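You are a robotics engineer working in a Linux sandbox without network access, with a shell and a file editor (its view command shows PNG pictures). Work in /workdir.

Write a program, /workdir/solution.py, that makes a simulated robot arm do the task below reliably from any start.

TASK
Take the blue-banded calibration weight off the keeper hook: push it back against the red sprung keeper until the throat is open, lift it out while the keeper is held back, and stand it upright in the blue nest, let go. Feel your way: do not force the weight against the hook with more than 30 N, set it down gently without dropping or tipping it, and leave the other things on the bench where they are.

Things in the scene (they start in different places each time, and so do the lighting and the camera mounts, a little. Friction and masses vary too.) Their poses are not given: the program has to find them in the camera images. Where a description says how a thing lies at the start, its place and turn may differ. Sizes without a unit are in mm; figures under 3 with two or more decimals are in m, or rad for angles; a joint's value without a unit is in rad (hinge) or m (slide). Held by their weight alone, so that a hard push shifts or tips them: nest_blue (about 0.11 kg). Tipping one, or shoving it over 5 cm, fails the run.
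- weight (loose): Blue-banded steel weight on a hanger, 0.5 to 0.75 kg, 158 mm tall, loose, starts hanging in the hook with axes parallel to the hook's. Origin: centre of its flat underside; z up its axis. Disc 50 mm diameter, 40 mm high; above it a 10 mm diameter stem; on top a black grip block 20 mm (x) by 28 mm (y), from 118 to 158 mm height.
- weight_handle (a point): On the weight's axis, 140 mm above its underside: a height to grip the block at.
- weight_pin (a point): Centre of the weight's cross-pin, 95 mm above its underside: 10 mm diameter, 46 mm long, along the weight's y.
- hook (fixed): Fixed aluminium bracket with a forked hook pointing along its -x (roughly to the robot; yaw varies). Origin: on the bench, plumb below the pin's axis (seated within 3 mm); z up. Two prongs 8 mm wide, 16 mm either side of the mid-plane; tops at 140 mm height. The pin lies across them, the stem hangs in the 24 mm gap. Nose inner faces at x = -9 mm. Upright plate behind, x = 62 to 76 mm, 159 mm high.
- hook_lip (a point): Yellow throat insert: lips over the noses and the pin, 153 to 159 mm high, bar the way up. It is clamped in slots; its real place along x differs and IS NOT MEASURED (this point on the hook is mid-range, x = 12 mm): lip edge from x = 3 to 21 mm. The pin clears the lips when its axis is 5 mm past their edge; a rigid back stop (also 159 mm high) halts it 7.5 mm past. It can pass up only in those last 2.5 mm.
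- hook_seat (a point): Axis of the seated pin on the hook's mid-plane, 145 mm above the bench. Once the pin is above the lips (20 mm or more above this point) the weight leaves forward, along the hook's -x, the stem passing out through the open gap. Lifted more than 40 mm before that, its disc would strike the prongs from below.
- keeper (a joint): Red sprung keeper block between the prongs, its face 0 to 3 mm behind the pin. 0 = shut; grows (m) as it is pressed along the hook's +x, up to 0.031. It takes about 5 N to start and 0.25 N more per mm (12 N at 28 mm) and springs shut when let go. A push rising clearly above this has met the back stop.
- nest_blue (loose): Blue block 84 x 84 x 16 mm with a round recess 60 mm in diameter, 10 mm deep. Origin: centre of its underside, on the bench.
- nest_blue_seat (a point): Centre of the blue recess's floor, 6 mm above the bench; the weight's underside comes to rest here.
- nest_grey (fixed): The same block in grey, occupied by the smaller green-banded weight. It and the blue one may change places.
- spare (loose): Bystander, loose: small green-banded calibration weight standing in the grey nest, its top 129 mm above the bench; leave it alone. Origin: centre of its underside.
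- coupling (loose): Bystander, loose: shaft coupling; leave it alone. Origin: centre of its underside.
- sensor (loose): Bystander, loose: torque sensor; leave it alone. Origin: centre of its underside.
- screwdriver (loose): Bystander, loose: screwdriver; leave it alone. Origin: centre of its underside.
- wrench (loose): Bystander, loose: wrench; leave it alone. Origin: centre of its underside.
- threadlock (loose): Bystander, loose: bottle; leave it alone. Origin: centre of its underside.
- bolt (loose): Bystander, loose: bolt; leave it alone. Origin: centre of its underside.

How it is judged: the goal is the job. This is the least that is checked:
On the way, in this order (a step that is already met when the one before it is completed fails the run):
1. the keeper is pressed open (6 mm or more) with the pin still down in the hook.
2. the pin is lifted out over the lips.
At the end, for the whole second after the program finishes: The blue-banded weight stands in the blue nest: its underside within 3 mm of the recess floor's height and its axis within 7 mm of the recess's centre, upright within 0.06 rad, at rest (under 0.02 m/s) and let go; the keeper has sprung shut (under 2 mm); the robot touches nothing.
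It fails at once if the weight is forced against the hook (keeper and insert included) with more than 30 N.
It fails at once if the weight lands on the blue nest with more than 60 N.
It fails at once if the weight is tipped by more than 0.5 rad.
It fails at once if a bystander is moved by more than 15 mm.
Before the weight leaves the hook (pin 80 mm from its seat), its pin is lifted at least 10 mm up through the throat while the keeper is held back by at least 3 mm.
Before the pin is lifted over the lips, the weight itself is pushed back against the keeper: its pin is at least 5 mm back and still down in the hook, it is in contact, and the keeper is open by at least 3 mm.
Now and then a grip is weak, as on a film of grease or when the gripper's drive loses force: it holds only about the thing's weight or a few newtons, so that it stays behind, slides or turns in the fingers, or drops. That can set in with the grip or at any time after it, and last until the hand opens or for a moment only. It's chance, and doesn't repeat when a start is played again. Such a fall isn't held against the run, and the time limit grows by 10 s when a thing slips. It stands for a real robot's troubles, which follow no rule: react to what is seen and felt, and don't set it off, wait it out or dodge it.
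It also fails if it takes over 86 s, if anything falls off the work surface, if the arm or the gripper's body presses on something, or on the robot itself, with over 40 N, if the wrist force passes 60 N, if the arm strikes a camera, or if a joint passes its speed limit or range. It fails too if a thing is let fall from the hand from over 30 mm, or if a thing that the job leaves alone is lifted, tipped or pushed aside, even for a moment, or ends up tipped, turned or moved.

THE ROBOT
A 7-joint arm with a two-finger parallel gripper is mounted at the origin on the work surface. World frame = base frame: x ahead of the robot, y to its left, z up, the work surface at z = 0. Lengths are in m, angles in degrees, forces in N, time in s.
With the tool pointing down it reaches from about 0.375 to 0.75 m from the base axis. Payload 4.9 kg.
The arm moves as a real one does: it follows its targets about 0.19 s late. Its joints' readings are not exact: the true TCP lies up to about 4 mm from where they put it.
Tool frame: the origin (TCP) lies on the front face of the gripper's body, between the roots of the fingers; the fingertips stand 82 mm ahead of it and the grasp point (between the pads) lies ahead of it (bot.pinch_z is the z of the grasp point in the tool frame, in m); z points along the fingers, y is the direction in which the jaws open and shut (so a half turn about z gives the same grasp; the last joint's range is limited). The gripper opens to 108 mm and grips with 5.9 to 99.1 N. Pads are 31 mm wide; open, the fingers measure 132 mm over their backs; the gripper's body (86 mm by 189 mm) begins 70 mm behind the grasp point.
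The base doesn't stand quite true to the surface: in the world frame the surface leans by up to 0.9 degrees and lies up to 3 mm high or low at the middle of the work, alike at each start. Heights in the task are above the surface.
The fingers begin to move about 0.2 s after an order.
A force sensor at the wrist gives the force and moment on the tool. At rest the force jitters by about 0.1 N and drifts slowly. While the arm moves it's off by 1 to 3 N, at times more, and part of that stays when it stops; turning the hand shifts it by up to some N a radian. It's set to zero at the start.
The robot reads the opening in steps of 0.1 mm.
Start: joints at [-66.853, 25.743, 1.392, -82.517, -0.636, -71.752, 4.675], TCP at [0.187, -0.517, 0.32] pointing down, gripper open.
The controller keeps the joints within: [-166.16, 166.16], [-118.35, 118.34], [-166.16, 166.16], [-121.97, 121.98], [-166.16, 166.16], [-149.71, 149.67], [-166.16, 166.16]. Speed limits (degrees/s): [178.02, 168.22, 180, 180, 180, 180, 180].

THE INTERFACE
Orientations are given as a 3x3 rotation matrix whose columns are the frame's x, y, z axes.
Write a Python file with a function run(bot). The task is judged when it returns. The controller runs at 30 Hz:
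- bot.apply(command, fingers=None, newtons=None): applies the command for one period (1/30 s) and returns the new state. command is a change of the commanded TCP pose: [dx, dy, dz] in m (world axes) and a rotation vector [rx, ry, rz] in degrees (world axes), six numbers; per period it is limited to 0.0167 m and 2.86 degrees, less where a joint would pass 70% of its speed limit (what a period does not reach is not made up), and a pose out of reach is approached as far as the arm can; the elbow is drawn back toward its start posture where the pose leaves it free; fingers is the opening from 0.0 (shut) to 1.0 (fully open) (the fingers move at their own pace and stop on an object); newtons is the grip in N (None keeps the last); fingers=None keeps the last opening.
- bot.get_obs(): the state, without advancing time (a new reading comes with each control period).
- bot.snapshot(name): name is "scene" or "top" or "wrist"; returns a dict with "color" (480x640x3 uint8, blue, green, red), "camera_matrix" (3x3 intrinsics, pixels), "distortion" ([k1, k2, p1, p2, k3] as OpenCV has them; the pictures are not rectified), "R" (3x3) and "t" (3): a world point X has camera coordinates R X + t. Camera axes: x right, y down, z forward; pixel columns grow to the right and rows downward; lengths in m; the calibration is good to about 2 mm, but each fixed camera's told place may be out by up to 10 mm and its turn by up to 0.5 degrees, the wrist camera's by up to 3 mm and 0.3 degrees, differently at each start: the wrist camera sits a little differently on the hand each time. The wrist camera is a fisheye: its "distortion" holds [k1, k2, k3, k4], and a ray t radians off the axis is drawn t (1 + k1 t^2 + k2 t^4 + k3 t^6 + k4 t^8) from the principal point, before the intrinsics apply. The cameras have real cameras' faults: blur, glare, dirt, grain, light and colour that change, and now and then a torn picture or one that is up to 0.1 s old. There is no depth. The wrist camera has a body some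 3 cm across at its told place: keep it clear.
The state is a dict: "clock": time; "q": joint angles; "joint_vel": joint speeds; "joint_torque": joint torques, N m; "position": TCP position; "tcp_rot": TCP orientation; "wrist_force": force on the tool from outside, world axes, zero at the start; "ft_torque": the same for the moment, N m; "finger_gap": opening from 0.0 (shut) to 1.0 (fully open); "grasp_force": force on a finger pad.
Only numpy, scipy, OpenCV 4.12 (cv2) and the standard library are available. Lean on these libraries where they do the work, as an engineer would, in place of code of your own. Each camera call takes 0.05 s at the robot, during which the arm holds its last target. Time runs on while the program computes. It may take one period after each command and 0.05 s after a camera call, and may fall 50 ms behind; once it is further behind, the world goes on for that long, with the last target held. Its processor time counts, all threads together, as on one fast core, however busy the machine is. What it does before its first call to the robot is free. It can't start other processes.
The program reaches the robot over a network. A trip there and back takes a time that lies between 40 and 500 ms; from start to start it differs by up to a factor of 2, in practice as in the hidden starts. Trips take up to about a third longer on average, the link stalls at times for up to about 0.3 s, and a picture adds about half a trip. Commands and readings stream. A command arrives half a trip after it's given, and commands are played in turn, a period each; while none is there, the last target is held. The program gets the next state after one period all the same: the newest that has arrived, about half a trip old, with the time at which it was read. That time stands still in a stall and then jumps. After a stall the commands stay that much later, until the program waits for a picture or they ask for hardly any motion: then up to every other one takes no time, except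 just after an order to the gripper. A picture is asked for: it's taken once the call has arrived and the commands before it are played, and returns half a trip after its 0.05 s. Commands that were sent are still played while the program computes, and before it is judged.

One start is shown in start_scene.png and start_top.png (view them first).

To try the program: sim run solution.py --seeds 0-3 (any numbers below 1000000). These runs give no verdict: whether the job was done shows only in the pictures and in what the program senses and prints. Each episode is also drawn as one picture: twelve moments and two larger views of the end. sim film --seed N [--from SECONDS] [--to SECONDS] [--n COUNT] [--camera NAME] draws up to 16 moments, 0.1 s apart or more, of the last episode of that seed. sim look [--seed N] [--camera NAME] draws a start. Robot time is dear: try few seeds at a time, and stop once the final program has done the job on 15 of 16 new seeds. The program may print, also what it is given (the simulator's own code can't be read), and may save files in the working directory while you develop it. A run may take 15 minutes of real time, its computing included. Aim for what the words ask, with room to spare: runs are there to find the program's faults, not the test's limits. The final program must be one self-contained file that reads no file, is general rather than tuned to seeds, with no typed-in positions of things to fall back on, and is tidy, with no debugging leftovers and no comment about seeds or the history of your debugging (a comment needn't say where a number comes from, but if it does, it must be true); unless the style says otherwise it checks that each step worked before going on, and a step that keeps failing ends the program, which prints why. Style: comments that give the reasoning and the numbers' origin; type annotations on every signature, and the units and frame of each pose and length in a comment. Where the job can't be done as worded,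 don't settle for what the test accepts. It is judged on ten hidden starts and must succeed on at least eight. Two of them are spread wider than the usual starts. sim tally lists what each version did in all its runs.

View /workdir/start_scene.png

View /workdir/start_top.png

```bash
cd /workdir; ls -la; sim --help; sim run --help; sim look --help; sim film --help; nproc; python3 -V
```

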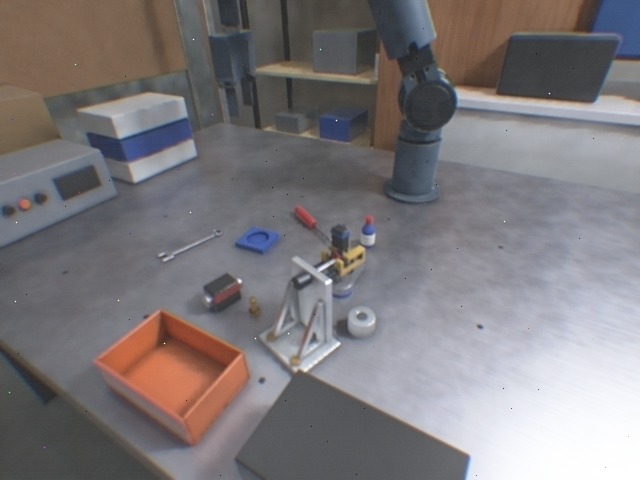

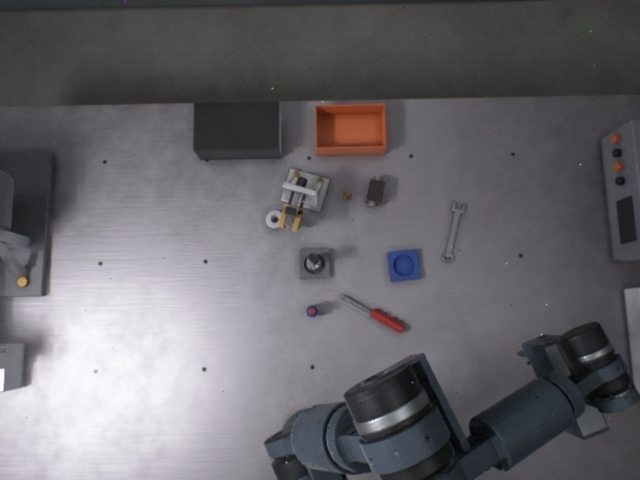

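```text
total 656
drwxr-xr-x  3 agent agent   4096 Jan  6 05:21 .
drwxr-xr-x 23 root  root    4096 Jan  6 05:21 ..
drwxr-xr-x  2 agent agent   4096 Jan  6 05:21 pics
-rw-r--r--  1 agent agent 350641 Jan  1  1970 start_scene.png
-rw-r--r--  1 agent agent 307131 Jan  1  1970 start_top.png
usage: sim [-h] {run,look,film,tally} ...

positional arguments:
  {run,look,film,tally}

options:
  -h, --help            show this help message and exit
usage: sim run [-h] [--seeds SEEDS] [--film] program

positional arguments:
  program

options:
  -h, --help     show this help message and exit
  --seeds SEEDS
  --film
usage: sim look [-h] [--seed SEED] [--camera CAMERA]

options:
  -h, --help       show this help message and exit
  --seed SEED
  --camera CAMERA
usage: sim film [-h] [--seed SEED] [--from START] [--to STOP] [--n N]
                [--camera CAMERA]

options:
  -h, --help       show this help message and exit
  --seed SEED
  --from START
  --to STOP
  --n N
  --camera CAMERA
4
Python 3.13.15
```

```bash
cd /workdir; for s in 1 2 3 4 5 6; do sim look --seed $s --camera top; done; sim look --seed 1 --camera wrist; sim look --seed 1 --camera scene; ls pics; sim tally
```

```text
picture: /workdir/pics/look_1.png
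picture: /workdir/pics/look_2.png
picture: /workdir/pics/look_3.png
picture: /workdir/pics/look_4.png
picture: /workdir/pics/look_5.png
picture: /workdir/pics/look_6.png
picture: /workdir/pics/look_7.png
picture: /workdir/pics/look_8.png
look_1.png
look_2.png
look_3.png
look_4.png
look_5.png
look_6.png
look_7.png
look_8.png
no runs yet
```

```bash
cd /workdir; python3 -c "
import cv2,numpy as np
I=[cv2.imread(f'pics/look_{i}.png') for i in range(1,9)]
print([i.shape for i in I])
cv2.imwrite('m.png',np.vstack([np.hstack(I[0:3]),np.hstack(I[3:6])]))
cv2.imwrite('m2.png',np.hstack(I[6:8]))"
```

View /workdir/m.png

View /workdir/m2.png

```text
[(480, 640, 3), (480, 640, 3), (480, 640, 3), (480, 640, 3), (480, 640, 3), (480, 640, 3), (480, 640, 3), (480, 640, 3)]
```

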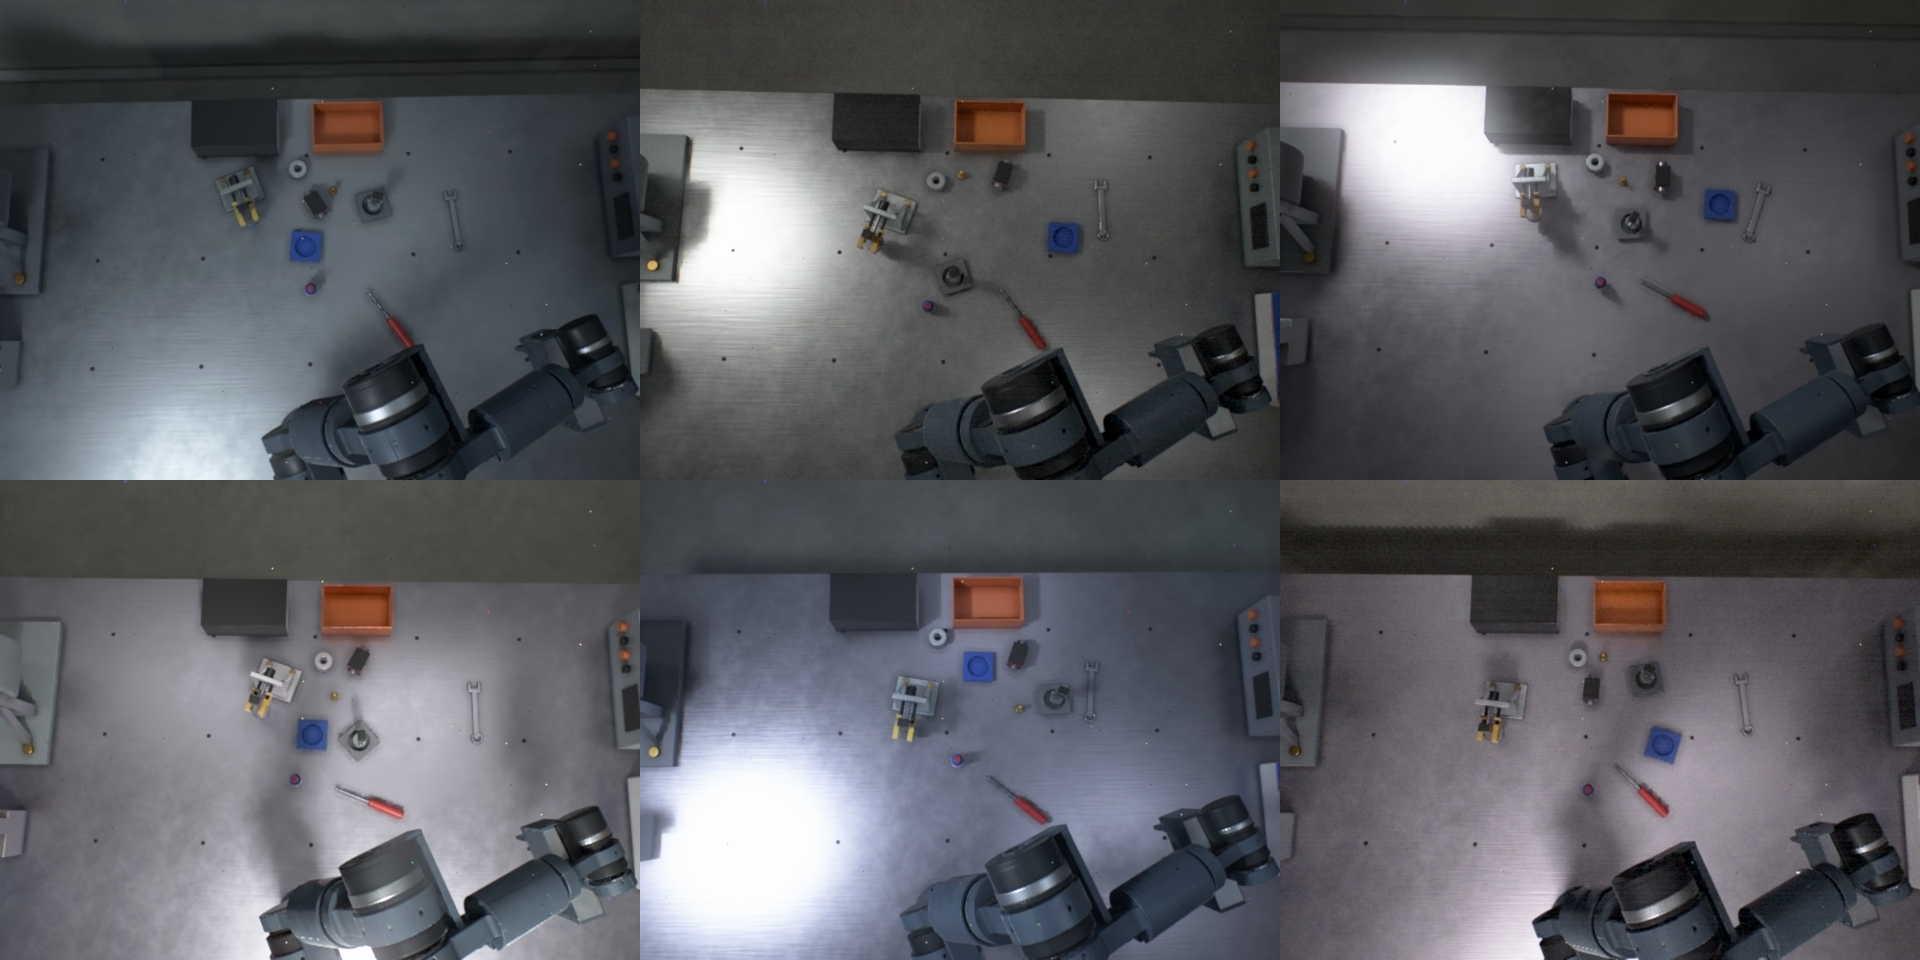

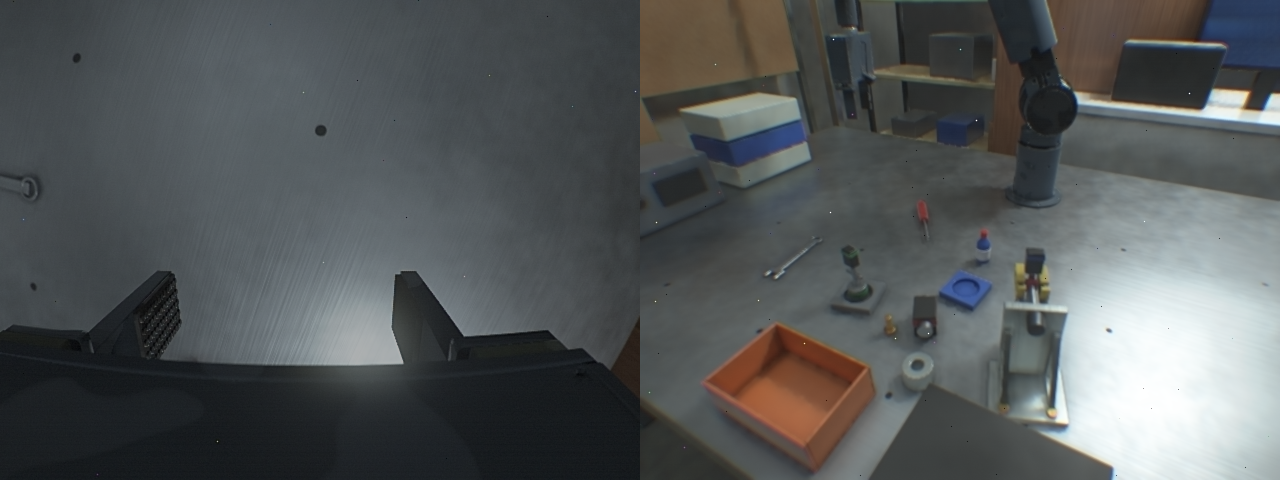

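```bash
cd /workdir; mkdir -p d; cat > p0.py <<'E'
import numpy as np, pickle, cv2
def run(bot):
    np.set_printoptions(precision=4,suppress=True)
    o=bot.get_obs(); print(o, bot.pinch_z, [a for a in dir(bot) if a[0]!='_'])
    S={}
    for n in ['top','scene','wrist']:
        s=bot.snapshot(n); S[n]=s
        print(n,{k:v for k,v in s.items() if k!='color'}, 'C',-s['R'].T@s['t'], bot.get_obs()['clock'])
    s=S['wrist']; R=o['tcp_rot']
    print(R.T@s['R'].T, R.T@(-s['R'].T@s['t']-o['position']))
    pickle.dump(S,open('d/p0.pkl','wb'))
E
sim run p0.py --seeds 1
```

```text
seed 1: ran (2.02 s)
  peaks (forces smoothed over 0.04 s; joint_speed as a share of its limit): {'wrist_N': 0.02, 'joint_speed': 0.0}
  printed:
    {'clock': 0.0, 'q': array([-66.8525,  25.7788,   1.3951, -82.5387,  -0.6333, -71.7534,
             4.6753]), 'joint_vel': array([-0.1534,  0.0064,  0.1755,  0.1739,  0.1084,  0.128 ,  0.0605]), 'joint_torque': array([ -0.1718, -39.4788,  -1.9937,  14.9664,  -0.8159,   0.0643,
             0.0429]), 'position': array([ 0.1874, -0.5169,  0.3198]), 'tcp_rot': array([[ 0.3408, -0.9401, -0.0004],
           [-0.9401, -0.3408,  0.001 ],
           [-0.0011, -0.    , -1.    ]]), 'wrist_force': array([0., 0., 0.]), 'ft_torque': array([ 0.0067, -0.0153,  0.0045]), 'grasp_force': 0.0, 'finger_gap': 1.000111607142857} 0.0703 ['Unreachable', 'apply', 'get_obs', 'pinch_z', 'snapshot']
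    top {'camera_matrix': array([[530.62,   0.  , 319.5 ],
           [  0.  , 530.62, 239.5 ],
           [  0.  ,   0.  ,   1.  ]]), 'distortion': array([0., 0., 0., 0., 0.]), 'R': array([[-0.0198, -0.9997, -0.0156],
           [-0.9868,  0.0221, -0.1607],
           [ 0.161 ,  0.0122, -0.9869]]), 't': array([-0.0074,  0.5322,  1.4297])} C [ 0.2949 -0.0366  1.4963] 0.1833
    scene {'camera_matrix': array([[348.6667,   0.    , 319.8333],
           [  0.    , 348.6667, 239.8333],
           [  0.    ,   0.    ,   1.    ]]), 'distortion': array([0., 0., 0., 0., 0.]), 'R': array([[-0.4426,  0.8966,  0.0169],
           [ 0.4983,  0.2616, -0.8266],
           [-0.7455, -0.3574, -0.5626]]), 't': array([ 0.2413, -0.1579,  1.1527])} C [1.0449 0.2369 0.5139] 0.3917
    wrist {'camera_matrix': array([[419.3,   0. , 319.5],
           [  0. , 419. , 239.5],
           [  0. ,   0. ,   1. ]]), 'distortion': array([-0.012,  0.   ,  0.   ,  0.   ]), 'R': array([[-0.9406, -0.3394,  0.    ],
           [-0.3271,  0.9065,  0.2671],
           [-0.0907,  0.2512, -0.9637]]), 't': array([-0.0146,  0.4941,  0.58  ])} C [ 0.2005 -0.5986  0.427 ] 0.6167
    [[-0.0015 -0.964  -0.266 ]
     [ 1.     -0.0015 -0.0004]
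     [-0.0001 -0.266   0.964 ]] [ 0.0811  0.0156 -0.1073]
1 run
```

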